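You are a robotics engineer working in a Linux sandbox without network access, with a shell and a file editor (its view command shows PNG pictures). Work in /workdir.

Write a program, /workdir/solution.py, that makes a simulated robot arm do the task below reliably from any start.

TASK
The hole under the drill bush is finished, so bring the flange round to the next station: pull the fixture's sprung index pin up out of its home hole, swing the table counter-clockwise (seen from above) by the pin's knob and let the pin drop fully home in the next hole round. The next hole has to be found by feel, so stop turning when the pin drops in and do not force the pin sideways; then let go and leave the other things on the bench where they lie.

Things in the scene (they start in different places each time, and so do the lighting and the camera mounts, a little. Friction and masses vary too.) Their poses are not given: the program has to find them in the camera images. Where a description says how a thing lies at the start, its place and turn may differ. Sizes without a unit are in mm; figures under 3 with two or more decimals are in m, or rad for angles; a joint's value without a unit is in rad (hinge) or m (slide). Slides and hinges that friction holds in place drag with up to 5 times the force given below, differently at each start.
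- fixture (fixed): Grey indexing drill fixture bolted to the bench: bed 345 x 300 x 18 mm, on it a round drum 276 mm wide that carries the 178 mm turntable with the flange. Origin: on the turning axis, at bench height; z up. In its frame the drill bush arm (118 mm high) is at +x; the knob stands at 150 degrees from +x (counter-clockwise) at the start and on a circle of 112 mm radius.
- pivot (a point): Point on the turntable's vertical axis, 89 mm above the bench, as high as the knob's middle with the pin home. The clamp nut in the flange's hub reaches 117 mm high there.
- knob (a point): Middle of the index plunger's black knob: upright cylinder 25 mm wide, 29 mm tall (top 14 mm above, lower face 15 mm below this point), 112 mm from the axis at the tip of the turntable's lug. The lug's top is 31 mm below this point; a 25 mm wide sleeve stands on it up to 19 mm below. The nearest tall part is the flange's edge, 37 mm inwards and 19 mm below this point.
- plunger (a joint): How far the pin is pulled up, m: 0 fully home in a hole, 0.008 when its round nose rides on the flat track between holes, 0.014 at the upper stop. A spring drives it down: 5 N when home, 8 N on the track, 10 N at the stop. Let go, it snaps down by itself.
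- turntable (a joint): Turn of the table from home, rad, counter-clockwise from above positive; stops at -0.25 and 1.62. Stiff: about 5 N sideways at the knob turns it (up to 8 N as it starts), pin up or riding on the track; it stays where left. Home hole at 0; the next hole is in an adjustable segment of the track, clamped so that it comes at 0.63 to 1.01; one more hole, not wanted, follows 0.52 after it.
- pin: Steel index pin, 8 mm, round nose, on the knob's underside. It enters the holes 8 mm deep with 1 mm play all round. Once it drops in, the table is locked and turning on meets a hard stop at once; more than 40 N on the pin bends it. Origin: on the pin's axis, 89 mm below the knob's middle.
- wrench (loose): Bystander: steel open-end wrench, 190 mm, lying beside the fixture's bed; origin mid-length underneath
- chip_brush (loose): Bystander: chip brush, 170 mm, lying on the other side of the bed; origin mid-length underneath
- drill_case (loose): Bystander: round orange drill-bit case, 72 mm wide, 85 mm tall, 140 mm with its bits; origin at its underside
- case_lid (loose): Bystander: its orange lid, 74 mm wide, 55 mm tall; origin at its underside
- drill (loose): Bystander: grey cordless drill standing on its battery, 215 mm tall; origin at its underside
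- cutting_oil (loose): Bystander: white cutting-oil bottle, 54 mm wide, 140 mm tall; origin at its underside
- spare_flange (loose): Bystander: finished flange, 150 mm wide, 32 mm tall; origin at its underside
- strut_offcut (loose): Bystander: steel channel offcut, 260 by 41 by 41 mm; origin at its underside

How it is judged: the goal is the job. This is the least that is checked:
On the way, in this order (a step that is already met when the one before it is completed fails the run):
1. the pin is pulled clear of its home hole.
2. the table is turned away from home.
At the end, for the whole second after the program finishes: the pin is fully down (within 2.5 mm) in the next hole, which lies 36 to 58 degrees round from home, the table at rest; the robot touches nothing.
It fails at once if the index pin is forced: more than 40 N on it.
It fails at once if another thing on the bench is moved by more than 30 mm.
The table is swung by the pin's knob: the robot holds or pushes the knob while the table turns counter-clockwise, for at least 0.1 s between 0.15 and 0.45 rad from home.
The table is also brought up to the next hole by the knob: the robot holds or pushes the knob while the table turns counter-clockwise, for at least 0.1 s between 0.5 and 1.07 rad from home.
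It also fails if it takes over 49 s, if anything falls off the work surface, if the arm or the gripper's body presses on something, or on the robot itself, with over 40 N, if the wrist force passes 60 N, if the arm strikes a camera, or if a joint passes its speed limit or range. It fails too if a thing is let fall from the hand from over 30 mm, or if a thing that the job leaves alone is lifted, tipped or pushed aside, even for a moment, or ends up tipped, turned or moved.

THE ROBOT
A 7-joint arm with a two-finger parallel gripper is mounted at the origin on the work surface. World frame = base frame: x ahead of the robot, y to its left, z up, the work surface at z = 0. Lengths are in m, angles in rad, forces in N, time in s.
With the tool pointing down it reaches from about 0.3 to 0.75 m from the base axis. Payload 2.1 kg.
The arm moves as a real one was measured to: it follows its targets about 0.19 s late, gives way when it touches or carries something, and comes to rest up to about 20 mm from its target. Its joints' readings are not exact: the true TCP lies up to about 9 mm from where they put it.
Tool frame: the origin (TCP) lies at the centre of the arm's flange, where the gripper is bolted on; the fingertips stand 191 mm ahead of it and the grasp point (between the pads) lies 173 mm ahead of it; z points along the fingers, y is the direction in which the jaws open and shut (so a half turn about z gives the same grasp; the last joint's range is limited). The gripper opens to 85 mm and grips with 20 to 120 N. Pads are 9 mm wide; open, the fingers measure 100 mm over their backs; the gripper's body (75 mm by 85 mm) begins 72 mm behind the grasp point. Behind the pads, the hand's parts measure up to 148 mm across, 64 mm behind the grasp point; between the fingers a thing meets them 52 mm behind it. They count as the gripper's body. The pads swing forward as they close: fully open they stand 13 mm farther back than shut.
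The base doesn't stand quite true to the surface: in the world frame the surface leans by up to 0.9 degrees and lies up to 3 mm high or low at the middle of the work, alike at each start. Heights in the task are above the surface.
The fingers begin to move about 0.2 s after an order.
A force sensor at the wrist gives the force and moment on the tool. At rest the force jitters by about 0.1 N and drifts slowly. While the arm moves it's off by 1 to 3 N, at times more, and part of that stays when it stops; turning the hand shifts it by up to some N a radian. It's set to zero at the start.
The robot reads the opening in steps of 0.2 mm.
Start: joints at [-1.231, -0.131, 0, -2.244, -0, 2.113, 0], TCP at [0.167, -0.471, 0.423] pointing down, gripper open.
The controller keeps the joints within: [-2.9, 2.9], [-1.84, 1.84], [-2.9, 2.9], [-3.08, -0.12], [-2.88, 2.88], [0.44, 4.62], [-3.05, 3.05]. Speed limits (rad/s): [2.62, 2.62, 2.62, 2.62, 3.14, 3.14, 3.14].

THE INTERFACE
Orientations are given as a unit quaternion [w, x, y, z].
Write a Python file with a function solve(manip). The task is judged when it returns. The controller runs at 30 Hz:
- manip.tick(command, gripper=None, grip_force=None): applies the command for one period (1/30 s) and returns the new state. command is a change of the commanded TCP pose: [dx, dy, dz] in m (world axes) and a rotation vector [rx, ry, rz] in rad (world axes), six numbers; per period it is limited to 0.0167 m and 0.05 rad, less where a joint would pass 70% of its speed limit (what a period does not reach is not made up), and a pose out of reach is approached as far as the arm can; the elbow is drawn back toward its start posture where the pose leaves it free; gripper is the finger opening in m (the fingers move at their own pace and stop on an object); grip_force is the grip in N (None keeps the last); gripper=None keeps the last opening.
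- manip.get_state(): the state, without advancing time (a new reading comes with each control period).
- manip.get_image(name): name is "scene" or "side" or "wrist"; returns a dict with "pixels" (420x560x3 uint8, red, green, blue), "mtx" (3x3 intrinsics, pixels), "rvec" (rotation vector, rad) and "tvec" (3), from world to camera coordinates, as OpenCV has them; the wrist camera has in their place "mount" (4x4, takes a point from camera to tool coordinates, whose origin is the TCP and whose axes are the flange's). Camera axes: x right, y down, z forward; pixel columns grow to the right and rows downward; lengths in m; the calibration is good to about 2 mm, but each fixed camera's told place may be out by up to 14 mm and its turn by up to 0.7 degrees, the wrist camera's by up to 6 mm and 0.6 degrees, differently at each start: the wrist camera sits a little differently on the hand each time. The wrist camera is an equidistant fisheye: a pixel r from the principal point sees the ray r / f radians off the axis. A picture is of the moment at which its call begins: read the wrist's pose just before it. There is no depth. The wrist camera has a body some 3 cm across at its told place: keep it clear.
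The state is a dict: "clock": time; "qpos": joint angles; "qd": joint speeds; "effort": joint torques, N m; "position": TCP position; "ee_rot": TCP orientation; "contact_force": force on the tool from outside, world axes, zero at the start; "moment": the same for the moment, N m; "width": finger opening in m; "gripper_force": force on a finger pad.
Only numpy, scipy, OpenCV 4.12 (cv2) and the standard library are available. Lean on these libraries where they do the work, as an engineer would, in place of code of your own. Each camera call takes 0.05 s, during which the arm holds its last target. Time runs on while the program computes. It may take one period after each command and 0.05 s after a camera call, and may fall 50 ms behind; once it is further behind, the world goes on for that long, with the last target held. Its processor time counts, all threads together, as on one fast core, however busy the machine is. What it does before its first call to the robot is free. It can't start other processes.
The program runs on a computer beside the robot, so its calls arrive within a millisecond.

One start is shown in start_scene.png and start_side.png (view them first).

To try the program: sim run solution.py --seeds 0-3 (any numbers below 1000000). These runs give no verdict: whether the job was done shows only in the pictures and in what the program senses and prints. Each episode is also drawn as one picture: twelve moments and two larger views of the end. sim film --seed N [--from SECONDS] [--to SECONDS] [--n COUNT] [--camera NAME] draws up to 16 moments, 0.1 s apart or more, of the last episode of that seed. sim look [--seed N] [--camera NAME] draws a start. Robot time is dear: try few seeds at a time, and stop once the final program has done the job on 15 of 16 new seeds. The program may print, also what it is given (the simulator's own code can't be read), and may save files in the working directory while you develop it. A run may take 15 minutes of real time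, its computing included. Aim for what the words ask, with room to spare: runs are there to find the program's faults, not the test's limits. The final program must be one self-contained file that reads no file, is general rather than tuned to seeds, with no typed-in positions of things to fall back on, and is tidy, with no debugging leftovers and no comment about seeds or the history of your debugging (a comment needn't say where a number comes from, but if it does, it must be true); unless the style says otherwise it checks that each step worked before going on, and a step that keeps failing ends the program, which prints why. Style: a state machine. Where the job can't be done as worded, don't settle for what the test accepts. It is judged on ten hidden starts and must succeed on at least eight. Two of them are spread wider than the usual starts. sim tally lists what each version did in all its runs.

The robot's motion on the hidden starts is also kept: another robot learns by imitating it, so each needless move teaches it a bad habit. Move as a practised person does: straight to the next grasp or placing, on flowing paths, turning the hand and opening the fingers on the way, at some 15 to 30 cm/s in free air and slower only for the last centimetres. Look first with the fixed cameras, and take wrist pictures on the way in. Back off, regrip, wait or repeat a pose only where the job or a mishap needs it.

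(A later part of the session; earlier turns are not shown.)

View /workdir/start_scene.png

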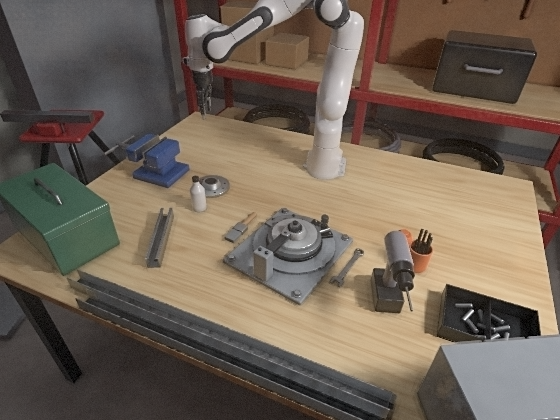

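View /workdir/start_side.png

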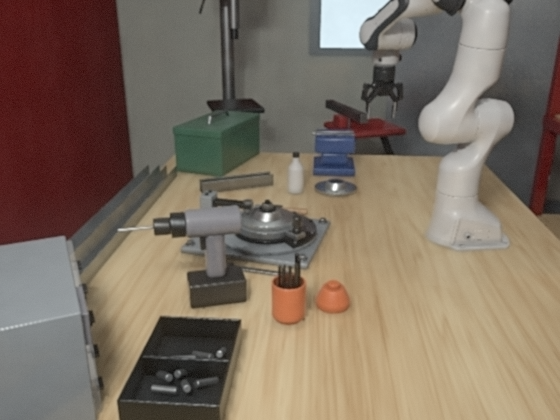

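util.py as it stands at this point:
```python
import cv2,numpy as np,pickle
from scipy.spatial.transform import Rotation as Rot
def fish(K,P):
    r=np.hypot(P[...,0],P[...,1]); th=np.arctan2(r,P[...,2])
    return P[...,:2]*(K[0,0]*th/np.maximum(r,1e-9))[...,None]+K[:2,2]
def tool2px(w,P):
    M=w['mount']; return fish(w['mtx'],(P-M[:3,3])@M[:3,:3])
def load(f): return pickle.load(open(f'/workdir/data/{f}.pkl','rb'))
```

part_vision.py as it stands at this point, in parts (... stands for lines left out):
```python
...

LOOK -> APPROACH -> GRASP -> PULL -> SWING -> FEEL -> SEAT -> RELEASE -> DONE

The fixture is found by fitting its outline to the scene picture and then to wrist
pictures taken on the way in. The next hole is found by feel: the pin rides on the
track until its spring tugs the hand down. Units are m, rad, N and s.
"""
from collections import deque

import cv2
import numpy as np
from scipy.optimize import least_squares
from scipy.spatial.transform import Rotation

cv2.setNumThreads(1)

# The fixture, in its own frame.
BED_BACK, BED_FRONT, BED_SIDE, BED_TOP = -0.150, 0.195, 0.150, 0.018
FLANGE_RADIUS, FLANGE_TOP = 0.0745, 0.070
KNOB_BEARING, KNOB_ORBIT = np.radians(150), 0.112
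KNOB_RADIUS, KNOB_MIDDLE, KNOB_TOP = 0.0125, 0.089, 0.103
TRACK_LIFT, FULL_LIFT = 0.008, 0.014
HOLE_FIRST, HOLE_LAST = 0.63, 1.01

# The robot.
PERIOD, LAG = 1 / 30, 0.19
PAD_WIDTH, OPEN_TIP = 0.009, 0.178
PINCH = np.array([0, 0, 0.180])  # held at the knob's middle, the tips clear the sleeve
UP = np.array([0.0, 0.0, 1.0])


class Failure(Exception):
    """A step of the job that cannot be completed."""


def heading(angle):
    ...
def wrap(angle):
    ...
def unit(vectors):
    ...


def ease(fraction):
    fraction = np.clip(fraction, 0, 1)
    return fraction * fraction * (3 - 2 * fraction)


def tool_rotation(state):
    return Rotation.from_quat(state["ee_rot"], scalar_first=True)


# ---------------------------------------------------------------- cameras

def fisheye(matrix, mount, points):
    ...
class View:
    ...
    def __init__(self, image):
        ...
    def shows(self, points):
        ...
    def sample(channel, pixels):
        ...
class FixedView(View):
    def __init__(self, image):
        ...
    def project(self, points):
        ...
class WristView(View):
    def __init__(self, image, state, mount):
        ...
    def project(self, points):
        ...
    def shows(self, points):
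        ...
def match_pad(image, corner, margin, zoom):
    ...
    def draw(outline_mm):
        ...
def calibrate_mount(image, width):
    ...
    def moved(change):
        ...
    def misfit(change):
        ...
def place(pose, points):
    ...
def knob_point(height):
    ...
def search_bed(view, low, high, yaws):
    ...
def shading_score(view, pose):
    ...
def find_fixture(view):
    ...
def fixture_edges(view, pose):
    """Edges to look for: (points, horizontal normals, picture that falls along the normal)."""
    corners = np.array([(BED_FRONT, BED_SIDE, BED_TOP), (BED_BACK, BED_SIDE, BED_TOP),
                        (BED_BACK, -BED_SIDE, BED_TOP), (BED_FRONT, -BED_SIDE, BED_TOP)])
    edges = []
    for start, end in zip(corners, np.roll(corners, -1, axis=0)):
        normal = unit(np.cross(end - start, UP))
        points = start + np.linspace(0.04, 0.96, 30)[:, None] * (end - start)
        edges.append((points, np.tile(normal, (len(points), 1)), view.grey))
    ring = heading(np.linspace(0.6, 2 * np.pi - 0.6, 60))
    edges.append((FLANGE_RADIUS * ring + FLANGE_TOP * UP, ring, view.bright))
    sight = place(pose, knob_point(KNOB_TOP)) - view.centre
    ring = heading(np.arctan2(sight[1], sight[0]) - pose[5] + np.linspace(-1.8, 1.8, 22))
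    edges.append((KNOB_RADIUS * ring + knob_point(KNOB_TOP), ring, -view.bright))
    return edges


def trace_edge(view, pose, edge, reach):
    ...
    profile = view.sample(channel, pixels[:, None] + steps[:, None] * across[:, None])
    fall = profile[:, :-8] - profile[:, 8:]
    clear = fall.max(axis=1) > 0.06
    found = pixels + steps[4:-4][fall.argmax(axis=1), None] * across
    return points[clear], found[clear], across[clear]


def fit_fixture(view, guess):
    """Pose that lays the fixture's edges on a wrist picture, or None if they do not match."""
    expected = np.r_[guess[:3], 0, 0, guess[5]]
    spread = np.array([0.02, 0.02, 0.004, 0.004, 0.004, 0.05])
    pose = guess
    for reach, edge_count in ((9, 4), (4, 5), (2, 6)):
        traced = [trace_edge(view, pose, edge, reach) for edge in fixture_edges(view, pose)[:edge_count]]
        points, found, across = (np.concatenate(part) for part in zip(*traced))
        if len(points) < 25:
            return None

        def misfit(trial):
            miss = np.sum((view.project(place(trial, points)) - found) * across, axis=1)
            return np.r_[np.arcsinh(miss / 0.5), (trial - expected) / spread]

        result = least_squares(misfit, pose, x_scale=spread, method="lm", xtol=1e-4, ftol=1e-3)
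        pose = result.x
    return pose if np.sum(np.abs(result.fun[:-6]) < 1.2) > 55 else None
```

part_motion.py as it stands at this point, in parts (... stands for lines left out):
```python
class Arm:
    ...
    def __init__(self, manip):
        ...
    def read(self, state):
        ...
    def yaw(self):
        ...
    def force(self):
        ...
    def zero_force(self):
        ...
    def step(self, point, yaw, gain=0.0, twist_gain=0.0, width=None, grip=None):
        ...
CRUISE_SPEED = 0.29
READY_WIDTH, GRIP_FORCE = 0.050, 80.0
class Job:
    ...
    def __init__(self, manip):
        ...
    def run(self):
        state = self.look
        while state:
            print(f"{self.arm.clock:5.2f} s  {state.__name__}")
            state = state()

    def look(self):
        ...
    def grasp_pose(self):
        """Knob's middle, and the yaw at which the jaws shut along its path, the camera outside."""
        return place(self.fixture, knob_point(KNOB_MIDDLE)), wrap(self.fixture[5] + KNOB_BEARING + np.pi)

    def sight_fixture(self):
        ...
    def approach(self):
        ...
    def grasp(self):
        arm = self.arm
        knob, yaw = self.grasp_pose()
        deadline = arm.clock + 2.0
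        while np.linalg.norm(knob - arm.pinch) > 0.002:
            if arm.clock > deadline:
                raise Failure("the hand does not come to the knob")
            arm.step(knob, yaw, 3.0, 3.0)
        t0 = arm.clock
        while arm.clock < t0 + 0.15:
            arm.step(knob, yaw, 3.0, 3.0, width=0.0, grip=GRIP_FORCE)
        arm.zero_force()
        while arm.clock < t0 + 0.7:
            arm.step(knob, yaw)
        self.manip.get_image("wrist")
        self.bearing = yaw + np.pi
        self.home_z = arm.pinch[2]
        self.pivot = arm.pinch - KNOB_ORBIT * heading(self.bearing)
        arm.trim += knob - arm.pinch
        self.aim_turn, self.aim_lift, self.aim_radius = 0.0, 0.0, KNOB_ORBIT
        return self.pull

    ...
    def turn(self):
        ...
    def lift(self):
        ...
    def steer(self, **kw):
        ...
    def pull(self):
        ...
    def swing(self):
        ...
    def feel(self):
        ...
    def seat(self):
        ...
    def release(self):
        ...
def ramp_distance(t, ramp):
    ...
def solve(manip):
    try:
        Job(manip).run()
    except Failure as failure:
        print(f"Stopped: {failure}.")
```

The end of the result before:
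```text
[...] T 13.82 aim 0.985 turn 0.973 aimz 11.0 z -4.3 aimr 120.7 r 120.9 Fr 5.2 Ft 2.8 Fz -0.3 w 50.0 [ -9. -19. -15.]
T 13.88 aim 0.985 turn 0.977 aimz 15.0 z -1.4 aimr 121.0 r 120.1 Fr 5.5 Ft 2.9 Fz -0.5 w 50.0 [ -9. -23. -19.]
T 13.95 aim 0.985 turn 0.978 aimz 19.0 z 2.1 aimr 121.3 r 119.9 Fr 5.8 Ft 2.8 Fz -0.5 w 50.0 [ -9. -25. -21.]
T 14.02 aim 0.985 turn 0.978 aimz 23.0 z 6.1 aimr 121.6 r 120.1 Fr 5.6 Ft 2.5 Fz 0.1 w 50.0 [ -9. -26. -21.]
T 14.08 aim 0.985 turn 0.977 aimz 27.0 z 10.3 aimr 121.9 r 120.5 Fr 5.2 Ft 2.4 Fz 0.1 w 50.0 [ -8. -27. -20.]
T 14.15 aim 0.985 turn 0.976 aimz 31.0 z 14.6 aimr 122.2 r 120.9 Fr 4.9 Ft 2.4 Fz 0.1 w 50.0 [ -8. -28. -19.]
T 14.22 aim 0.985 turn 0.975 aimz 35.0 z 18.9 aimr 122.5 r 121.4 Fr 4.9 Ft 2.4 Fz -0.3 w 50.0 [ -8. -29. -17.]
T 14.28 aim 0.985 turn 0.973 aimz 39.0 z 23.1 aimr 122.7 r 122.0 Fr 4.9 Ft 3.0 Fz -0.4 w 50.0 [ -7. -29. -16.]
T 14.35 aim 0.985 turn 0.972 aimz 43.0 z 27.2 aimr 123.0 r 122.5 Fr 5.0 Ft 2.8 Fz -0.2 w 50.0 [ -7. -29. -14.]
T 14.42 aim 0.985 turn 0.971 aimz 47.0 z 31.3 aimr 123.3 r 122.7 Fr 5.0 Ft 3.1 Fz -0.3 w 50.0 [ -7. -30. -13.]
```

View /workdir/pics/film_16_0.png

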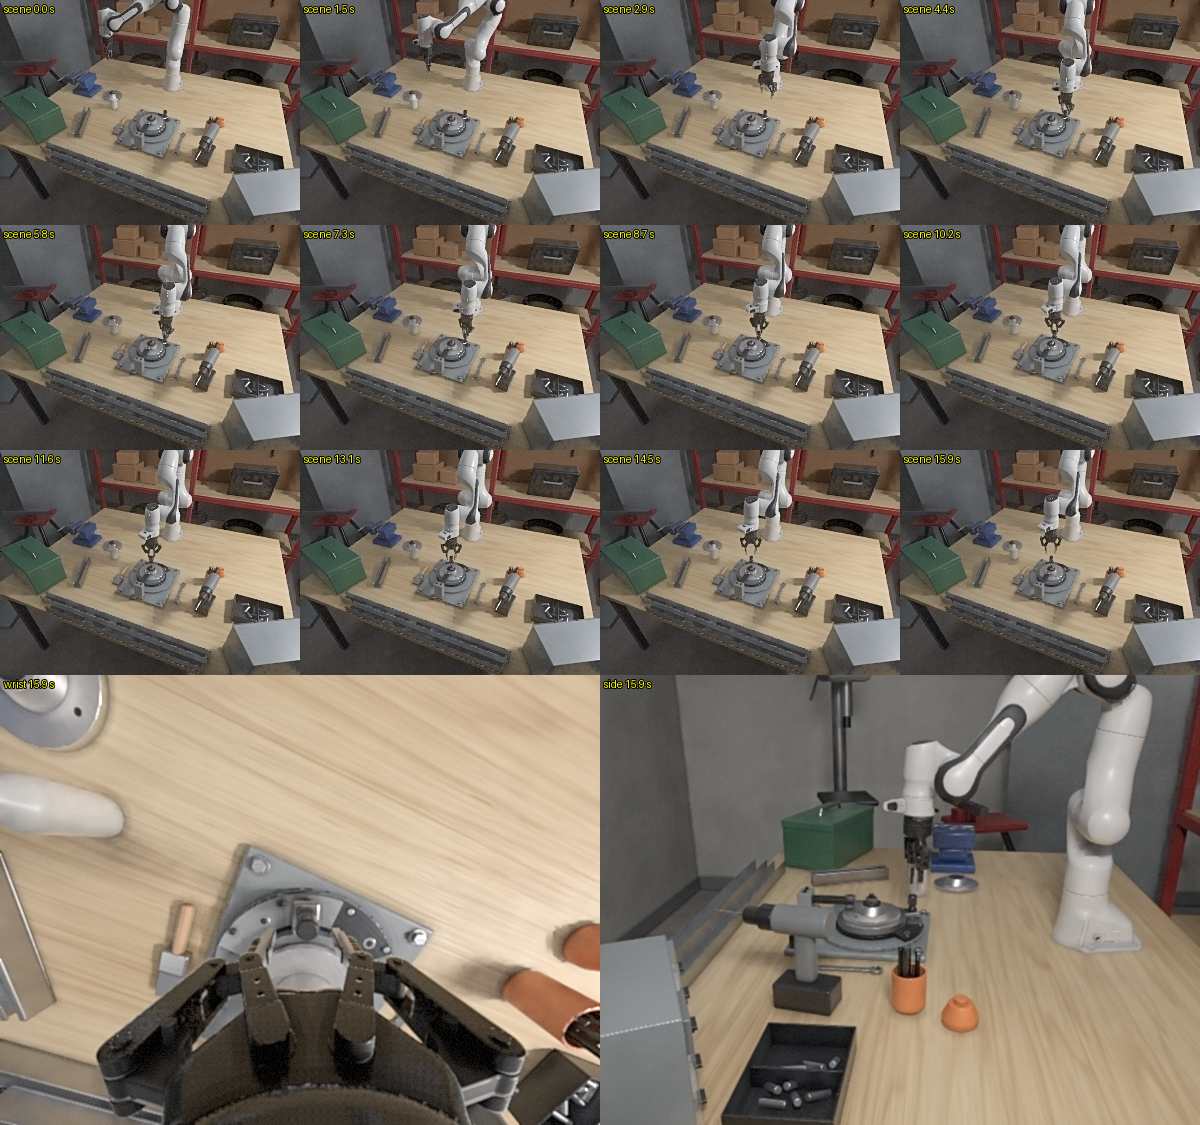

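```bash
cd /workdir; cat > showg.py <<'E'
import sys
from part_vision import *
from util import load
rows=[]
for n in sys.argv[1:]:
    d=load(n);W=[(s,w) for k,s,w in d['pics'] if k=='wrist']
    M=calibrate_mount(W[0][1],W[0][0]['width']);row=[]
    for s,w in W[3:7]:
        k=4;x0,y0=215,190
        im=cv2.resize(w['pixels'][y0:y0+140,x0:x0+125,::-1],None,fx=k,fy=k,interpolation=cv2.INTER_CUBIC)
        im=(255*(im/255.)**.7).astype('u1')
        if s['width']<.03:
            P=heading(np.linspace(0,6.28,24))*.0125+[0,0,.166]
            for u in (fisheye(w['mtx'],M,P)-[x0,y0]+.5)*k-.5: cv2.circle(im,tuple(u.round().astype(int)),1,(0,255,0),-1)
            for sg in(1,-1):
                P=np.array([[-.0045,sg*.0125,.154],[-.0045,sg*.0125,.1905],[.0045,sg*.0125,.1905],[.0045,sg*.0125,.154]])
                cv2.polylines(im,[((fisheye(w['mtx'],M,P)-[x0,y0]+.5)*k-.5).round().astype('i4')],False,(0,0,255),1)
        row.append(im)
    rows.append(np.hstack(row))
cv2.imwrite('m.png',np.vstack(rows))
E
python3 showg.py r_37098; python3 -c "
from part_vision import *
from util import load
np.set_printoptions(precision=1,suppress=True,linewidth=200)
d=load('r_37098')
for s,c,g in d['log'][60:172:2]:
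    r=tool_rotation(s);print('%.2f'%s['clock'],(s['position']+r.apply(PINCH))*1e3,r.apply([0,0,1])[:2]*1e3,c*1e3,s['contact_force'],round(s['width']*1e3,1),s['gripper_force'])
"
```

View /workdir/m.png

```text
2.18 [358.  -74.7 236.5] [ 2.8 -6.1] [ 4.2  8.7 -0.7  0.  -0.  10.9] [-4.8 -0.1 -0.9] 85.5 0.0
2.25 [363.6 -57.6 237.2] [  3.3 -10. ] [ 4.2  8.7 -1.2  0.  -0.  11. ] [-3.2 -0.5  0.9] 85.5 0.0
2.32 [369.5 -40.6 238. ] [  3.5 -13.6] [ 4.2  8.6 -1.6 -0.   0.  10.9] [-4.6  1.   1.7] 85.5 0.0
2.38 [376.  -23.7 238.3] [  4.1 -17.2] [ 4.   8.2 -1.9 -0.   0.  10.4] [-4.8 -1.3 -0.6] 85.5 0.0
2.45 [383.3  -7.  237.5] [  6.2 -19.9] [ 3.6  7.5 -2.3  0.   0.   9.4] [-4.4  0.4 -0.2] 85.5 0.0
2.52 [391.1   9.9 235.6] [  9. -20.] [ 3.2  6.5 -2.6  0.1  0.   8.1] [-5.1 -0.9 -0.2] 85.5 0.0
2.58 [398.7  26.6 232.2] [ 10.7 -17.2] [ 2.8  5.4 -2.9  0.3  0.1  6.6] [-4.6 -0.4  0.5] 85.5 0.0
2.65 [405.8  42.5 227.8] [ 11.6 -11.4] [ 2.4  4.3 -3.2  0.4  0.3  4.9] [-3.8 -0.2  0.4] 85.5 0.0
2.72 [412.1  56.5 222.5] [10.9 -6.2] [ 2.1  3.2 -3.5  0.4  0.6  3.3] [-3.8  1.6 -1.1] 85.5 0.0
2.78 [417.6  67.7 216.5] [ 9.3 -3.2] [ 1.8  2.1 -3.7  0.3  0.7  1.8] [-3.1  0.1 -1.3] 85.5 0.0
2.85 [422.5  76.3 210. ] [ 7.  -1.4] [ 1.5  1.3 -3.9  0.2  0.7  0.5] [-4.1 -0.9  0.8] 85.5 0.0
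2.92 [426.9  82.6 202.9] [4.3 0.2] [ 1.2  0.6 -4.   0.1  0.5 -0.3] [-3.6 -0.1 -0.1] 85.5 0.0
2.98 [430.7  86.8 195.3] [1.4 1.3] [ 0.8  0.3 -4.  -0.1  0.3 -0.7] [-4.5 -1.1  0.6] 85.5 0.0
3.05 [433.9  89.6 187.2] [-1.3  1.9] [ 0.5  0.2 -4.  -0.2  0.  -0.7] [-4.5 -1.2  1. ] 85.5 0.0
3.17 [438.1  92.5 172.8] [-5.7  2.7] [ 5.1 -0.1 -4.  -0.2 -0.3 -3.2] [-5.  -0.6 -0.8] 85.5 0.0
3.23 [439.6  93.5 165.3] [-9.1  4.5] [ 2.5 -0.2 -4.  -0.4 -0.7 -2.1] [-4.5 -1.  -0.8] 85.5 0.0
3.30 [442.3  93.2 159. ] [-8.8  2.5] [ 1.6 -0.2 -4.  -0.4 -1.  -1.7] [-4.9 -1.  -0.2] 85.5 0.0
3.37 [446.3  92.3 152.8] [-5.7 -0.7] [ 1.  -0.2 -3.9 -0.1 -0.7 -1.3] [-4.9 -1.5  0.2] 85.5 0.0
3.43 [450.5  91.5 146.2] [-3.  -2.3] [ 0.5 -0.2 -3.5  0.2 -0.4 -0.9] [-4.7 -0.5  1. ] 85.5 0.0
3.50 [454.   90.9 139. ] [-1.8 -2. ] [ 0.3 -0.1 -3.3  0.2 -0.2 -0.6] [-3.9 -0.3 -0.4] 85.5 0.0
3.57 [456.6  90.5 131.4] [-2.1 -0.5] [ 0.1 -0.  -3.1  0.1 -0.2 -0.4] [-4.3 -1.8  0. ] 85.5 0.0
3.63 [458.3  90.3 123.7] [-3.2  1.5] [-0.1  0.  -2.8 -0.1 -0.3 -0.1] [-5.1 -1.  -1.3] 85.5 0.0
3.75 [460.1  90.5 111.4] [-5.8  4.5] [-0.3  0.4 -1.9 -0.2 -0.4  0.2] [-4.4 -0.7 -0.5] 85.5 0.0
3.82 [460.4  91.  105.6] [-7.9  6.4] [-0.4  0.3 -1.7 -0.5 -0.7  0.3] [-3.6 -0.8 -0.4] 85.5 0.0
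3.88 [460.7  91.6 101.2] [-8.9  7.5] [-0.5  0.2 -1.5 -0.7 -0.9  0.3] [-4.1 -0.9 -0.3] 85.5 0.0
3.95 [461.2  92.2  97.7] [-8.6  7.4] [-0.5  0.1 -1.1 -0.8 -0.9  0.3] [-4.5 -0.4 -0.6] 81.8 0.0
4.02 [461.7  93.   94.9] [-7.7  6.9] [-0.6  0.  -0.6 -0.7 -0.8  0.3] [-4.8 -0.1 -0. ] 72.0 0.0
4.08 [462.1  93.7  92.6] [-6.8  6.3] [-0.6 -0.  -0.2 -0.7 -0.7  0.2] [-4.4 -1.1 -0.2] 62.1 0.0
4.15 [462.3  94.3  90.8] [-6.1  5.8] [-0.6 -0.1  0.2 -0.6 -0.6  0.2] [-4.4 -0.8 -0.3] 51.9 0.0
4.22 [462.3  94.7  89.6] [-5.3  5.3] [-0.6 -0.2  0.1 -0.6 -0.6  0.1] [-4.2 -0.8  0.1] 50.0 0.0
4.28 [462.   94.7  88.9] [-4.9  4.8] [-0.6 -0.2  0.1 -0.5 -0.5  0.1] [-4.5 -0.8  0. ] 50.0 0.0
4.35 [461.6  94.7  88.4] [-4.5  4.5] [-0.5 -0.2  0.1 -0.5 -0.4  0.1] [-4.4 -0.9 -0.3] 50.0 0.0
4.42 [461.3  94.5  87.9] [-4.1  4.1] [-0.5 -0.2  0.2 -0.4 -0.4  0.1] [-4.8 -0.5 -0. ] 50.0 0.0
4.48 [460.8  94.3  87.3] [-4.1  3.7] [-0.5 -0.2  0.3 -0.4 -0.4  0.1] [-4.5 -0.5 -0.1] 50.0 0.0
4.55 [460.4  93.9  86.7] [-4.2  3.3] [-0.4 -0.2  0.3 -0.4 -0.4  0.1] [-4.2 -0.4 -0.1] 50.0 0.0
4.62 [459.9  93.6  86.1] [-4.5  2.9] [-0.4 -0.1  0.4 -0.3 -0.4  0.1] [-4.6 -0.9 -0.1] 50.0 0.0
4.68 [459.5  93.3  85.7] [-4.7  2.5] [-0.3 -0.1  0.4 -0.3 -0.5  0.1] [-4.8 -1.1  0.3] 50.0 0.0
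4.75 [459.2  93.   85.5] [-4.8  1.9] [-0.3 -0.1  0.5 -0.2 -0.5  0.2] [-4.6 -1.   0.2] 50.0 0.0
4.82 [459.   92.7  85.7] [-4.5  1.2] [-0.3 -0.1  0.5 -0.2 -0.5  0.2] [-4.5 -0.7 -0.2] 50.0 0.0
4.88 [458.8  92.4  86.1] [-3.6  0.4] [-0.2 -0.   0.4 -0.1 -0.4  0.2] [-4.4 -0.8 -0. ] 50.0 0.0
4.95 [458.6  92.2  86.9] [-2.1 -0.6] [-0.2 -0.   0.4  0.  -0.3  0.2] [-4.3 -0.5 -0.3] 50.0 0.0
5.02 [458.6  91.9  87.8] [-0.2 -1.5] [-0.2 -0.   0.3  0.1 -0.1  0.2] [-4.4 -0.9 -0.2] 50.0 0.0
5.08 [458.5  91.7  88.8] [ 1.7 -2.4] [-0.1 -0.   0.2  0.2  0.1  0.2] [-4.5 -0.8 -0.4] 50.0 0.0
5.15 [458.3  91.5  89.6] [ 3.4 -3.3] [-0.1 -0.   0.1  0.3  0.3  0.1] [-5.2 -0.9 -0.6] 50.0 0.0
5.22 [458.2  91.4  90.4] [ 5. -4.] [-0.  -0.   0.   0.4  0.4  0.1] [-4.4 -1.1  0.1] 50.0 0.0
5.28 [458.   91.3  90.9] [ 5.9 -4.6] [ 0.  0.  0.  0. -0. -0.] [-4.4 -0.9 -0.3] 50.0 0.0
5.35 [457.8  91.2  91.3] [ 6.6 -5.1] [0. 0. 0. 0. 0. 0.] [-4.4 -0.5  0. ] 41.5 0.0
5.42 [457.6  91.   91.4] [ 6.7 -5.4] [0. 0. 0. 0. 0. 0.] [-4.6 -0.5 -0.5] 31.6 0.0
5.48 [458.2  91.9  91.9] [ 9.3 -4.9] [0. 0. 0. 0. 0. 0.] [-8.9 -5.7 11.7] 22.3 59.94923222518992
5.55 [458.   91.7  92.1] [10.9 -5.3] [0. 0. 0. 0. 0. 0.] [-1.3  0.5 -2.8] 21.6 81.09880274045281
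5.62 [458.   91.7  92.1] [11.2 -5.4] [0. 0. 0. 0. 0. 0.] [-2.9  0.5 -2.2] 21.6 81.23750495142303
5.68 [458.   91.7  92. ] [11.2 -5.5] [0. 0. 0. 0. 0. 0.] [-2.7  0.2 -1.2] 21.6 81.25634739990346
5.75 [458.   91.8  92. ] [11.1 -5.6] [0. 0. 0. 0. 0. 0.] [-2.9  0.  -0.7] 21.6 81.34922592085786
5.82 [458.   91.8  92. ] [11.2 -5.7] [0. 0. 0. 0. 0. 0.] [-2.9  0.2 -0.1] 21.6 81.42142943339422
5.93 [458.   91.8  92. ] [11.3 -5.9] [ 0.  -0.   1.2  0.   0.   0. ] [-2.9  0.3 -0.3] 21.6 81.42136441427283
6.00 [458.   91.8  92.1] [11.3 -6. ] [ 0.  -0.   0.8  0.   0.   0. ] [-2.6  0.2 -1.2] 21.6 81.31876137340441
```

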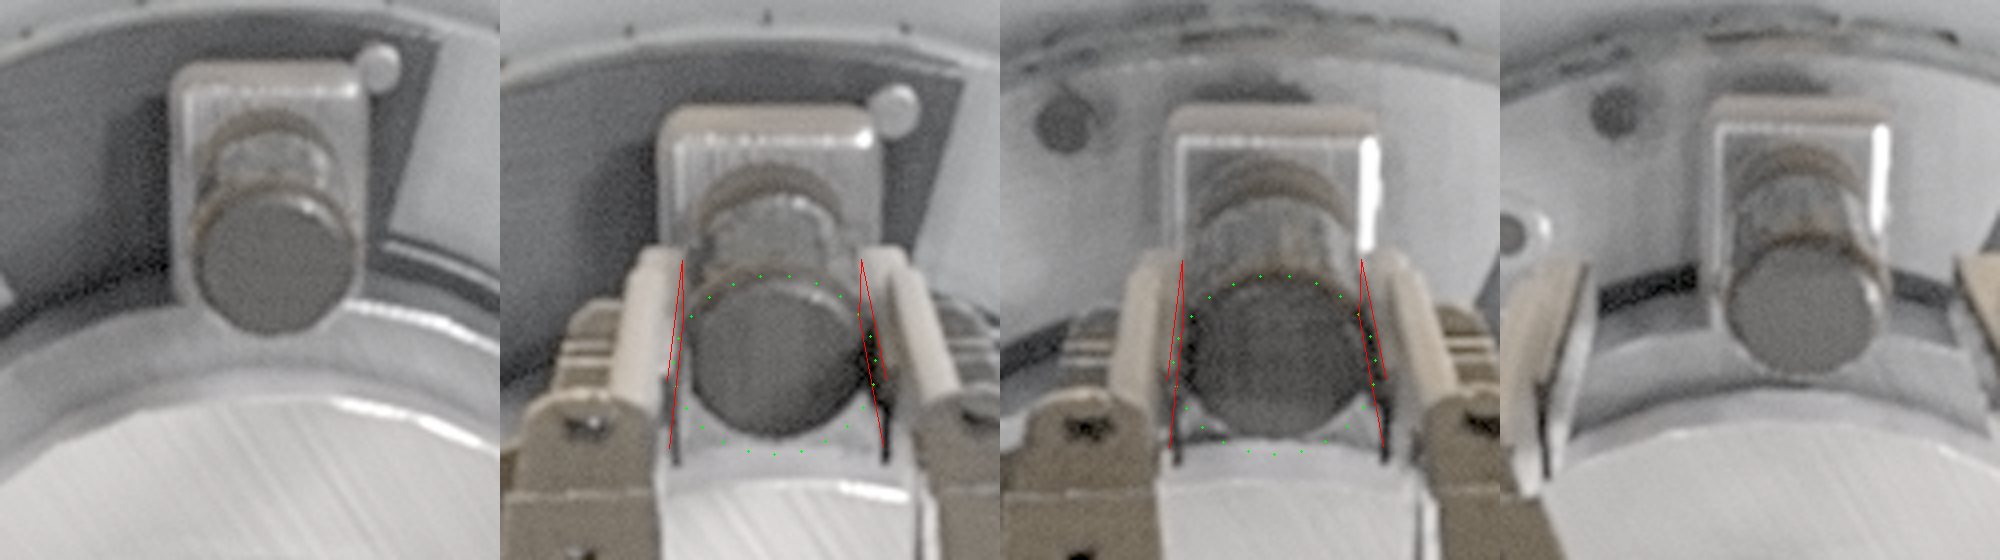

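```bash
cd /workdir; cat > tv2.py <<'E'
from part_vision import *
import part_vision as pv
from util import load
np.set_printoptions(precision=2,suppress=True,linewidth=200)
ls=pv.least_squares
def spy(*a,**k):
    r=ls(*a,**k); spy.r=r; return r
pv.least_squares=spy
for f in (555,595,585):
    d=load(f'p1_{f}');M=calibrate_mount(d['pics'][0][1],.0854)
    p0=find_fixture(FixedView(d['scene']))
    for i,(s,w) in enumerate(d['pics'][1:10]):
        v=WristView(w,s,M)
        sc,p=max(search_bed(v,p0[:2]-.05,p0[:2]+.05,p0[5]+np.radians([-3,0,3])),key=lambda q:q[0])
        g=p;p=fit_fixture(v,p);r=spy.r
        print(f,i,round(sc,2),p is not None,g[:2]*1e3,r.x[:3]*1e3,np.degrees(r.x[3:]),place(r.x,knob_point(.089))*1e3,len(r.fun)-6,(abs(r.fun[:-6])<1.2).sum(),[len(trace_edge(v,r.x,e,2)[0]) for e in fixture_edges(v,r.x)])
E
python3 tv2.py
```

```text
555 0 0.5 True [540.  30.] [545.04  30.7   -1.82] [-0.85 -0.11 -0.84] [448.72  89.43  86.15] 136 96 [22, 30, 6, 5, 51, 22]
555 1 0.5 True [545.  30.] [549.14  31.24  -0.08] [-0.83 -0.44 -0.76] [452.24  89.81  87.35] 126 98 [27, 30, 11, 0, 37, 21]
555 2 0.42 True [550.  30.] [552.01  30.86   1.71] [-0.54 -0.51 -0.83] [455.06  89.12  89.3 ] 96 86 [21, 30, 4, 0, 20, 20]
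555 3 0.38 True [550.  35.] [553.72  31.43  -0.  ] [-0.66 -0.35 -0.76] [456.96  89.74  87.75] 106 83 [18, 30, 2, 0, 38, 20]
555 4 0.37 True [550.  35.] [554.14  31.41   1.08] [-0.61 -0.46 -0.65] [457.09  89.45  88.71] 103 78 [14, 30, 3, 0, 36, 20]
555 5 0.36 True [555.  35.] [554.39  31.87   1.22] [-0.37 -0.62 -0.62] [457.06  89.5   88.81] 101 76 [14, 30, 3, 0, 34, 19]
555 6 0.31 True [555.  35.] [554.46  33.98   1.71] [-0.22 -0.45 -0.55] [457.31  91.26  89.72] 87 62 [15, 30, 0, 0, 20, 22]
555 7 0.3 True [555.  35.] [554.57  34.21   1.84] [-0.11 -0.53 -0.58] [457.33  91.37  89.83] 82 63 [14, 30, 0, 0, 17, 22]
555 8 0.3 True [555.  35.] [554.51  34.19   2.14] [-0.16 -0.48 -0.62] [457.39  91.48  90.17] 79 59 [14, 30, 0, 0, 13, 22]
595 0 0.34 False [555. 135.] [553.44 134.79   6.19] [-1.02 -0.19 39.05] [441.62 118.21  93.87] 95 48 [19, 23, 1, 0, 37, 15]
595 1 0.38 True [560. 140.] [559.33 139.59  -2.4 ] [-0.45 -0.02 38.41] [448.09 123.73  86.13] 88 68 [25, 30, 3, 0, 19, 12]
595 2 0.38 True [560. 140.] [562.54 139.49  -0.03] [-0.46  0.59 38.54] [452.06 123.98  89.51] 82 71 [22, 26, 4, 0, 21, 11]
595 3 0.41 True [565. 140.] [564.57 139.67   2.08] [-0.6  -0.35 38.5 ] [452.8  123.51  89.9 ] 122 105 [22, 30, 4, 0, 44, 22]
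595 4 0.42 True [565. 140.] [565.16 139.8    1.92] [-0.54 -0.36 38.44] [453.42 123.68  89.78] 122 104 [19, 30, 6, 0, 46, 21]
595 5 0.42 True [565. 140.] [565.18 140.12   1.86] [-0.59 -0.39 38.45] [453.35 124.    89.61] 121 109 [20, 30, 6, 0, 44, 21]
595 6 0.36 True [565. 140.] [564.58 141.73   1.44] [-0.32  0.1  38.67] [453.67 125.33  90.3 ] 97 81 [19, 30, 3, 0, 32, 16]
595 7 0.35 True [565. 145.] [564.44 142.04   1.69] [-0.31  0.08 38.67] [453.52 125.62  90.53] 92 78 [18, 30, 2, 0, 28, 14]
595 8 0.34 True [565. 145.] [564.43 142.06   1.01] [-0.23  0.18 38.63] [453.68 125.72  90.08] 72 60 [18, 30, 2, 0, 9, 14]
585 0 0.67 True [ 565. -120.] [ 563.77 -121.45    0.59] [ -0.04  -0.51 -48.9 ] [541.74 -10.91  88.68] 170 127 [30, 30, 25, 3, 60, 22]
585 1 0.58 True [ 565. -120.] [ 566.64 -121.95    1.88] [  0.11  -0.77 -48.95] [544.28 -11.24  89.68] 155 117 [27, 30, 18, 0, 60, 21]
585 2 0.46 True [ 570. -120.] [ 568.8  -122.32    1.21] [  0.25  -0.54 -48.86] [546.32 -12.05  89.53] 113 98 [22, 30, 7, 0, 34, 20]
585 3 0.39 True [ 570. -120.] [ 569.69 -122.7     1.98] [  0.33  -0.49 -48.79] [547.03 -12.6   90.47] 110 94 [16, 30, 4, 0, 38, 22]
585 4 0.38 True [ 570. -120.] [ 569.72 -122.96    2.29] [  0.35  -0.46 -48.78] [547.04 -12.92  90.85] 106 91 [14, 30, 4, 0, 36, 22]
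585 5 0.36 True [ 570. -120.] [ 569.6  -122.76    1.21] [  0.2   -0.41 -48.81] [547.22 -12.61  89.71] 101 90 [13, 30, 3, 0, 33, 22]
585 6 0.31 True [ 570. -120.] [ 568.74 -121.4     4.43] [ -0.16  -0.17 -48.81] [547.03 -11.17  92.98] 81 59 [12, 30, 0, 0, 18, 20]
585 7 0.3 True [ 570. -120.] [ 568.67 -121.05    4.59] [  0.01  -0.07 -48.76] [546.76 -11.13  93.48] 80 57 [13, 30, 0, 0, 15, 22]
585 8 0.3 False [ 570. -120.] [ 569.94 -120.63   -3.1 ] [  0.43   0.06 -48.74] [547.61 -11.3   86.42] 69 55 [14, 30, 0, 0, 13, 16]
```

```bash
cd /workdir; python3 - <<'E'
s=open('part_vision.py').read()
s=s.replace('''def fit_fixture(view, guess):
    """Pose that lays the fixture's edges on a wrist picture, or None if they do not match."""
    expected = np.r_[guess[:3], 0, 0, guess[5]]
    spread = np.array([0.02, 0.02, 0.004, 0.004, 0.004, 0.05])
    pose = guess
''','''def fit_fixture(view, guess, spread):
    """Pose near the guess that lays the fixture's edges on the picture, or None if none does."""
    pose, spread = guess, np.array(spread)
''')
s=s.replace("(trial - expected) / spread","(trial - guess) / spread")
s=s.replace("np.linspace(0.04, 0.96, 30)","np.linspace(0.03, 0.97, 40)")
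s=s.replace('''    return pose if np.sum(np.abs(result.fun[:-6]) < 1.2) > 55 else None
''','''    matched = np.abs(result.fun[:-len(pose)]) < 1.2
    return pose if matched.sum() > 45 and matched.mean() > 0.55 else None
''')
s=s.replace("TRACK_LIFT, FULL_LIFT = 0.008, 0.014","TRACK_LIFT = 0.008")
s=s.replace('''def tool_rotation(state):''','''def eased_way(t, ramp):
    """Way gone by time t at a speed that eases from 0 to 1 within the ramp time."""
    fraction = np.clip(t / ramp, 0, 1)
    return ramp * fraction ** 3 * (1 - fraction / 2) + max(t - ramp, 0)


def tool_rotation(state):''')
s=s.replace('''UP = np.array([0.0, 0.0, 1.0])
''','''STIFFNESS = 700.0  # N/m with which the arm gives way, roughly
UP = np.array([0.0, 0.0, 1.0])

# The job.
CRUISE_SPEED = 0.29
READY_WIDTH, GRIP_FORCE = 0.050, 80.0
CARRY_LIFT = 0.012  # clear of the track and short of the upper stop
SWING_RATE, FEEL_RATE = 0.5, 0.2
RIDE_FORCE, SEAT_FORCE = 1.5, 4.0  # with which the hand presses the knob down
FORCE_LIMIT = 52.0
TRIES = 3
''')
open('part_vision.py','w').write(s)
E
cat > part_motion.py <<'E'


# ---------------------------------------------------------------- the arm

class Arm:
    """Steers the pinch point of a hand that points down."""

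    def __init__(self, manip):
        self.manip = manip
        self.read(manip.get_state())
        self.dt = PERIOD
        self.sent_tcp, self.sent_rotation = self.state["position"].copy(), self.rotation
        self.aims = deque([(self.clock, self.pinch, self.rotation)], maxlen=round(LAG / PERIOD) + 1)
        self.error, self.trim = np.zeros(6), np.zeros(6)
        self.forces = deque([self.state["contact_force"]], maxlen=3)
        self.force_zero = np.zeros(3)

    def read(self, state):
        self.state, self.clock, self.width = state, state["clock"], state["width"]
        self.rotation = tool_rotation(state)
        self.pinch = state["position"] + self.rotation.apply(PINCH)

    @property
    def yaw(self):
        x_axis = self.rotation.apply([1, 0, 0])
        return np.arctan2(x_axis[1], x_axis[0])

    @property
    def force(self):
        return np.mean(self.forces, axis=0) - self.force_zero

    def zero_force(self):
        self.force_zero = np.mean(self.forces, axis=0)

    def step(self, point, yaw, servo=0.0, width=None):
        """One period towards a pose. With servo at 1 a PI loop trims the arm's sag away."""
        rotation = Rotation.from_euler("xz", [np.pi, yaw])
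        self.aims.append((self.clock, point, rotation))
        _, due_point, due_rotation = min(self.aims, key=lambda aim: abs(aim[0] + LAG - self.clock))
        error = np.r_[due_point - self.pinch, (due_rotation * self.rotation.inv()).as_rotvec()]
        self.trim += servo * (0.5 * (error - self.error) + 2.5 * PERIOD * error)
        self.trim = np.clip(self.trim, -0.04, 0.04)
        self.error = error

        rotation = Rotation.from_rotvec(self.trim[3:]) * rotation
        shift = point + self.trim[:3] - rotation.apply(PINCH) - self.sent_tcp
        turn = (rotation * self.sent_rotation.inv()).as_rotvec()
        shift *= 0.016 / max(0.016, np.linalg.norm(shift))
        turn *= 0.045 / max(0.045, np.linalg.norm(turn))
        self.sent_tcp = self.sent_tcp + shift
        self.sent_rotation = Rotation.from_rotvec(turn) * self.sent_rotation

        before = self.clock
        self.read(self.manip.tick(np.r_[shift, turn], gripper=width, grip_force=GRIP_FORCE))
        self.dt = min(self.clock - before, 1.5 * PERIOD)
        self.forces.append(self.state["contact_force"])

    def timer(self, duration):
        """Yields the time since the start, once a period, until the duration is up."""
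        t = 0.0
        while t < duration:
            t += self.dt
            yield t


class Hold:
    """The hand on the knob, steered by the table's turn and the pin's lift from home."""

    def __init__(self, arm, knob, yaw):
        self.arm, self.bearing = arm, yaw + np.pi
        self.pivot = arm.pinch - KNOB_ORBIT * heading(self.bearing)
        arm.trim[:3] += knob - arm.pinch  # the same command, now counted from where the hand is
        self.aim_turn, self.aim_lift, self.rate = 0.0, 0.0, 0.0

    @property
    def turn(self):
        dx, dy, _ = self.arm.pinch - self.pivot
        return wrap(np.arctan2(dy, dx) - self.bearing)

    @property
    def lift(self):
        return self.arm.pinch[2] - self.pivot[2]

    @property
    def drag(self):
        """Force with which the table resists being turned counter-clockwise."""
        return -self.arm.force @ heading(self.bearing + self.turn + np.pi / 2)

    def raise_to(self, lift):
        self.aim_lift += 3.0 * self.arm.dt * (lift - self.lift)

    def press(self, force):
        self.aim_lift += 3.0 * self.arm.dt * (self.arm.force[2] - force) / STIFFNESS

    def step(self, rate=0.0, width=None):
        """One period. The aim leads along the tangent, so a stiff table is not pulled inwards."""
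        self.rate += 0.25 * (rate - self.rate)
        self.aim_turn += self.rate * self.arm.dt
        due = self.turn + LAG * self.rate
        offset = heading(self.bearing + due) + (self.aim_turn - due) * heading(self.bearing + due + np.pi / 2)
        self.arm.step(self.pivot + KNOB_ORBIT * offset + self.aim_lift * UP,
                      self.bearing + due - np.pi, width=width)
        arm = self.arm; outward = heading(self.bearing + self.turn)  #DEV
        print("T %.2f aim %.3f turn %.3f aimz %.1f z %.1f r %.1f Fr %.1f drag %.1f Fz %.1f w %.1f" % (arm.clock, self.aim_turn, self.turn, self.aim_lift * 1e3, self.lift * 1e3, np.linalg.norm((arm.pinch - self.pivot)[:2]) * 1e3, arm.force @ outward, self.drag, arm.force[2], arm.width * 1e3), np.round((arm.rotation * Rotation.from_euler("xz", [np.pi, self.bearing + self.turn - np.pi]).inv()).as_rotvec() * 1e3))  #DEV

    def slacken(self, share):
        """Takes back a share of the aim's lead over the hand."""
        self.rate = 0.0
        self.aim_turn += share * (self.turn - self.aim_turn)


# ---------------------------------------------------------------- the job

class Job:
    """The state machine: each state is a method that returns the next state."""

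    def __init__(self, manip):
        self.manip, self.arm = manip, Arm(manip)
        self.fixture = self.mount = self.hold = self.track_level = None
        self.sightings = 0
        self.direction = 1
        self.mishaps = Counter()

    def run(self):
        state = self.look
        try:
            while state:
                print(f"{self.arm.clock:5.2f} s  {state.__name__}")
                state = state()
        except Failure as failure:
            print(f"Stopped: {failure}.")
            if self.hold:
                self.let_go()

    def retry(self, state, reason):
        self.mishaps[reason] += 1
        if self.mishaps[reason] >= TRIES:
            raise Failure(reason)
        print(f"Trying again: {reason}.")
        return state

    def grasp_pose(self):
        """Knob's middle, and the yaw at which the jaws shut along its path, the camera outside."""
        return place(self.fixture, knob_point(KNOB_MIDDLE)), wrap(self.fixture[5] + KNOB_BEARING + np.pi)

    def sight_fixture(self):
        """Corrects the fixture's pose by a wrist picture. Tells whether that worked."""
        state = self.manip.get_state()
        view = WristView(self.manip.get_image("wrist"), state, self.mount)
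        if self.sightings:
            pose = fit_fixture(view, self.fixture, (0.005, 0.005, 0.0015, 0.003, 0.003, 0.01))
        else:
            axis, yaw = self.fixture[:2], self.fixture[5]
            found = search_bed(view, axis - 0.05, axis + 0.05, yaw + np.radians([-3, 0, 3]))
            guess = max(found, key=lambda candidate: candidate[0])[1]
            pose = fit_fixture(view, guess, (0.02, 0.02, 0.004, 0.004, 0.004, 0.05))
        if pose is not None:
            self.fixture, self.sightings = pose, self.sightings + 1
        print("   sight", pose is not None, np.round(self.grasp_pose()[0] * 1e3, 1), np.round(self.arm.pinch * 1e3, 1), round(np.degrees(self.fixture[5])))  #DEV
        return pose is not None

    def let_go(self):
        """Relaxes the arm while the jaws open, then lifts the hand clear."""
        arm, hold = self.arm, self.hold
        start = hold.lift
        for t in arm.timer(1.2):
            if t < 0.2:
                hold.slacken(0.4)
                hold.aim_lift += 0.4 * (start - hold.aim_lift)
            else:
                hold.aim_lift = start + 0.09 * ease((t - 0.2) / 0.8)
            hold.step(width=READY_WIDTH)
        self.hold = None

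    def check_force(self):
        if np.linalg.norm(self.arm.force) > FORCE_LIMIT:
            raise Failure("the table does not give way to a safe force")

    # The states.

    def look(self):
        """Finds the fixture roughly, and the wrist camera's true place on the hand."""
        self.fixture = find_fixture(FixedView(self.manip.get_image("scene")))
        if self.fixture is None:
            return self.retry(self.look, "the scene picture does not show the fixture")
        self.mount = calibrate_mount(self.manip.get_image("wrist"), self.arm.width)
        if self.mount is None:
            return self.retry(self.look, "the wrist picture does not show the pads")
        return self.approach

    def approach(self):
        """One sweep across the bench and down around the knob, corrected by pictures on the way."""
        arm = self.arm
        start, start_yaw = arm.pinch, arm.yaw
        knob, yaw = self.grasp_pose()
        ramp, sink_time = 0.7, 1.9
        cruise_time = max(np.linalg.norm((knob - start)[:2]) / CRUISE_SPEED, 0.1)
        sink_from = max(cruise_time - 0.1, 0)
        picture_times = [cruise_time + 0.35, sink_from + 0.55 * sink_time, sink_from + 0.78 * sink_time]
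        for t in arm.timer(sink_from + sink_time):
            new_knob, new_yaw = self.grasp_pose()
            knob, yaw = knob + 0.2 * (new_knob - knob), yaw + 0.2 * wrap(new_yaw - yaw)
            along = (eased_way(t, ramp) - eased_way(t - cruise_time, ramp)) / cruise_time
            down = ease((t - sink_from) / sink_time)
            arm.step(start + np.array([along, along, down]) * (knob - start),
                     start_yaw + along * (yaw - start_yaw),
                     servo=ease((t - cruise_time - 0.3) / 0.5),
                     width=None if picture_times else READY_WIDTH)
            if picture_times and t > picture_times[0]:
                picture_times.pop(0)
                self.sight_fixture()
                if len(picture_times) <= 1 and not self.sightings:
                    return self.retry(self.back_off, "the wrist pictures do not show the fixture")
        return self.grasp

    def back_off(self):
        """Opens the hand and takes it up for a fresh approach."""
        arm = self.arm
        if self.hold:
            self.let_go()
        start, yaw = arm.pinch, arm.yaw
        rise = self.grasp_pose()[0][2] + 0.15 - start[2]
        for t in arm.timer(1.0):
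            arm.step(start + rise * ease(t / 0.8) * UP, yaw, width=0.085)
        self.sightings = 0
        return self.approach

    def grasp(self):
        """Shuts the jaws as soon as the knob lies between the narrow pads."""
        arm = self.arm
        knob, yaw = self.grasp_pose()
        for _ in arm.timer(2.0):
            if np.all(np.abs(arm.rotation.inv().apply(knob - arm.pinch)) < (0.0015, 0.003, 0.003)):
                break
            arm.step(knob, yaw, servo=1.0)
        else:
            return self.retry(self.back_off, "the hand does not come to the knob")
        widths = deque(maxlen=3)
        for _ in arm.timer(1.5):
            free = arm.width > 0.036
            if free:
                arm.zero_force()
                print("   err", np.round(arm.rotation.inv().apply(knob - arm.pinch) * 1e3, 1))  #DEV
            arm.step(knob, yaw, servo=float(free), width=0.0)
            widths.append(arm.width)
            if not free and np.ptp(widths) < 0.0005:
                break
        self.hold = Hold(arm, knob, yaw)
        if not 0.018 < arm.width < 0.028:
            return self.retry(self.back_off, "the jaws do not shut on the knob")
        return self.pull

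    def pull(self):
        """Draws the pin up until it is clear of the track and its spring hangs on the hand."""
        arm, hold = self.arm, self.hold
        for t in arm.timer(3.0):
            if t < 0.45:  # takes up the spring's force
                hold.aim_lift += 0.055 * arm.dt
            else:
                hold.raise_to(CARRY_LIFT)
            hold.step()
            if hold.lift > TRACK_LIFT + 0.0015 or arm.force[2] < -25:
                break
        if hold.lift < TRACK_LIFT + 0.0015 or arm.force[2] > -5:
            return self.retry(self.back_off, "the pin does not come up")
        return self.swing

    def swing(self):
        """Turns the table away from home and, on the way, sets the pin down on the track."""
        arm, hold = self.arm, self.hold
        for _ in arm.timer(6.0):
            if hold.turn < 0.1:
                hold.raise_to(CARRY_LIFT)
            else:
                hold.press(RIDE_FORCE)
            riding = hold.turn > 0.2 and arm.force[2] > -3
            hold.step(SWING_RATE if hold.turn < (0.42 if riding else 0.33) else FEEL_RATE)
            self.check_force()
            if riding and hold.turn > 0.48:
                self.track_level = hold.lift
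                return self.feel
            if hold.turn > HOLE_FIRST - 0.06:
                self.track_level = min(hold.lift, TRACK_LIFT)
                return self.feel
        raise Failure("the table does not turn")

    def feel(self):
        """Slides the pin along the track until it drops."""
        arm, hold = self.arm, self.hold
        for _ in arm.timer(8.0):
            hold.press(RIDE_FORCE)
            hold.step(self.direction * FEEL_RATE)
            self.check_force()
            if hold.lift < self.track_level - 0.003:
                return self.seat
            # The track may lean a little, so its level is followed, but only slowly.
            self.track_level += np.clip(hold.lift - self.track_level, -0.001 * arm.dt, 0.001 * arm.dt)
            if hold.turn > HOLE_LAST + 0.06 if self.direction > 0 else hold.turn < HOLE_FIRST - 0.1:
                self.direction *= -1
                return self.retry(self.feel, "the pin does not find the hole")
        raise Failure("the table sticks before the pin drops")

    def seat(self):
        """Stops turning, takes the side load off the pin and follows it to the bottom."""
        arm, hold = self.arm, self.hold
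        lifts = deque(maxlen=4)
        for t in arm.timer(1.2):
            hold.slacken(0.15)
            hold.press(SEAT_FORCE)
            hold.step()
            lifts.append(hold.lift)
            drop = self.track_level - hold.lift
            if t > 0.25 and np.ptp(lifts) < 0.0004 and drop > TRACK_LIFT - 0.002:
                print(f"The pin dropped {1000 * drop:.1f} mm, {np.degrees(hold.turn):.1f} degrees from home.")
                if not HOLE_FIRST - 0.06 < hold.turn < HOLE_LAST + 0.06:
                    raise Failure("the pin is not at the next station")
                return self.release
        self.track_level = hold.lift + 0.001
        return self.retry(self.feel, "the pin does not go fully home")

    def release(self):
        self.manip.get_image("wrist")  #DEV
        self.let_go()
        if self.arm.width < READY_WIDTH - 0.005 or self.arm.pinch[2] < self.grasp_pose()[0][2] + 0.04:
            raise Failure("the hand does not come away from the knob")
        print("The table is locked at the next station.")


def solve(manip):
    Job(manip).run()
E
sed -i 's/^from collections import deque/from collections import Counter, deque/' part_vision.py
cat part_vision.py part_motion.py part_dev.py > dev.py; sim run dev.py --seeds 1-4
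```

```text
seed 1: ran (11.75 s)
  peaks (forces smoothed over 0.04 s; joint_speed as a share of its limit): {'wrist_N': 17.75, 'joint_speed': 0.22}
  printed:
    r_44069
     0.00 s  look
     0.00 s  approach
       sight True [451.9 124.   88.8] [431.7  80.2 234.8] 38
       sight True [453.5 125.4  90.3] [451.8 124.8 174.3] 39
       sight True [453.2 126.4  92.1] [451.8 124.1 123.9] 39
     4.32 s  grasp
       err [ 0.1 -0.6  0.4]
       err [ 0.2 -0.4 -0.6]
       err [ 0.2 -0.3 -1.4]
       err [ 0.2 -0.1 -2. ]
       err [ 0.2  0.1 -2.3]
       err [ 0.1  0.3 -2.4]
       err [ 0.   0.4 -2.4]
       err [-0.1  0.6 -2.4]
       err [-0.1  0.6 -2.4]
       err [-0.2  0.7 -2.4]
     4.82 s  pull
     5.72 s  swing
     7.58 s  feel
     8.78 s  seat
    The pin dropped 7.4 mm, 43.0 degrees from home.
     9.05 s  release
    The table is locked at the next station.
seed 2: ran (12.17 s, 0.06 s of it while the program computed)
  peaks (forces smoothed over 0.04 s; joint_speed as a share of its limit): {'wrist_N': 18.13, 'joint_speed': 0.24}
  printed:
    r_99867
     0.00 s  look
     0.00 s  approach
       sight True [546.3 -11.9  89.4] [498.5 -29.1 234.3] -49
       sight True [546.6 -12.1  89.5] [543.6 -14.6 172.2] -49
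       sight True [546.  -11.   90.9] [545.7 -11.3 122.3] -49
     4.17 s  grasp
       err [0.2 0.5 1.1]
       err [ 0.6  0.5 -0. ]
       err [ 0.7  0.5 -0.9]
       err [ 0.8  0.4 -1.7]
       err [ 0.7  0.4 -2.1]
       err [ 0.5  0.3 -2.3]
       err [ 0.2  0.4 -2.4]
       err [-0.1  0.5 -2.5]
       err [-0.4  0.5 -2.6]
       err [-0.7  0.5 -2.6]
     4.64 s  pull
     5.58 s  swing
     7.47 s  feel
     9.14 s  seat
    The pin dropped 7.3 mm, 49.5 degrees from home.
     9.47 s  release
    The table is locked at the next station.
seed 3: ran (11.15 s)
  peaks (forces smoothed over 0.04 s; joint_speed as a share of its limit): {'wrist_N': 16.85, 'joint_speed': 0.2}
  printed:
    r_46668
     0.00 s  look
     0.00 s  approach
       sight True [503.   30.6  89.8] [468.3  -6.1 234.4] -12
       sight True [504.1  32.2  90.5] [503.3  30.1 174.6] -12
       sight True [504.1  33.8  91.5] [502.3  32.1 123.3] -12
     4.12 s  grasp
       err [-0.3 -0.5  0.6]
       err [-0.  -0.3 -0.6]
       err [ 0.2 -0.1 -1.5]
       err [ 0.4  0.1 -2.2]
       err [ 0.4  0.2 -2.6]
       err [ 0.4  0.4 -2.7]
       err [ 0.4  0.5 -2.8]
       err [ 0.3  0.5 -2.9]
       err [ 0.1  0.6 -2.8]
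       err [-0.   0.6 -2.9]
     4.58 s  pull
     5.48 s  swing
     7.35 s  feel
     8.12 s  seat
    The pin dropped 7.4 mm, 39.1 degrees from home.
     8.45 s  release
    The table is locked at the next station.
seed 4: ran (12.74 s, 0.09 s of it while the program computed)
  peaks (forces smoothed over 0.04 s; joint_speed as a share of its limit): {'wrist_N': 17.51, 'joint_speed': 0.24}
  printed:
    r_63680
     0.00 s  look
     0.00 s  approach
       sight True [607.1  81.9  90.6] [546.5  41.6 233.9] -18
       sight True [607.9  82.2  91.2] [602.1  79.8 173.6] -18
       sight True [607.3  83.5  92. ] [609.1  83.  124.4] -18
     4.51 s  grasp
       err [-1.   0.3  0.9]
       err [-1.   0.3 -0. ]
       err [-0.9  0.4 -0.8]
       err [-0.9  0.4 -1.3]
       err [-1.   0.3 -1.5]
       err [-1.2  0.3 -1.6]
       err [-1.4  0.4 -1.8]
       err [-1.6  0.3 -1.9]
       err [-1.9  0.3 -2. ]
       err [-2.1  0.2 -2.2]
     4.97 s  pull
     5.97 s  swing
     7.91 s  feel
     9.68 s  seat
    The pin dropped 7.4 mm, 48.9 degrees from home.
    10.04 s  release
    The table is locked at the next station.
seed 1 drawn, picture: /workdir/pics/film_20_1.png
seed 2 drawn, picture: /workdir/pics/film_20_2.png
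seed 3 drawn, picture: /workdir/pics/film_20_3.png
seed 4 drawn, picture: /workdir/pics/film_20_4.png
4 run
```

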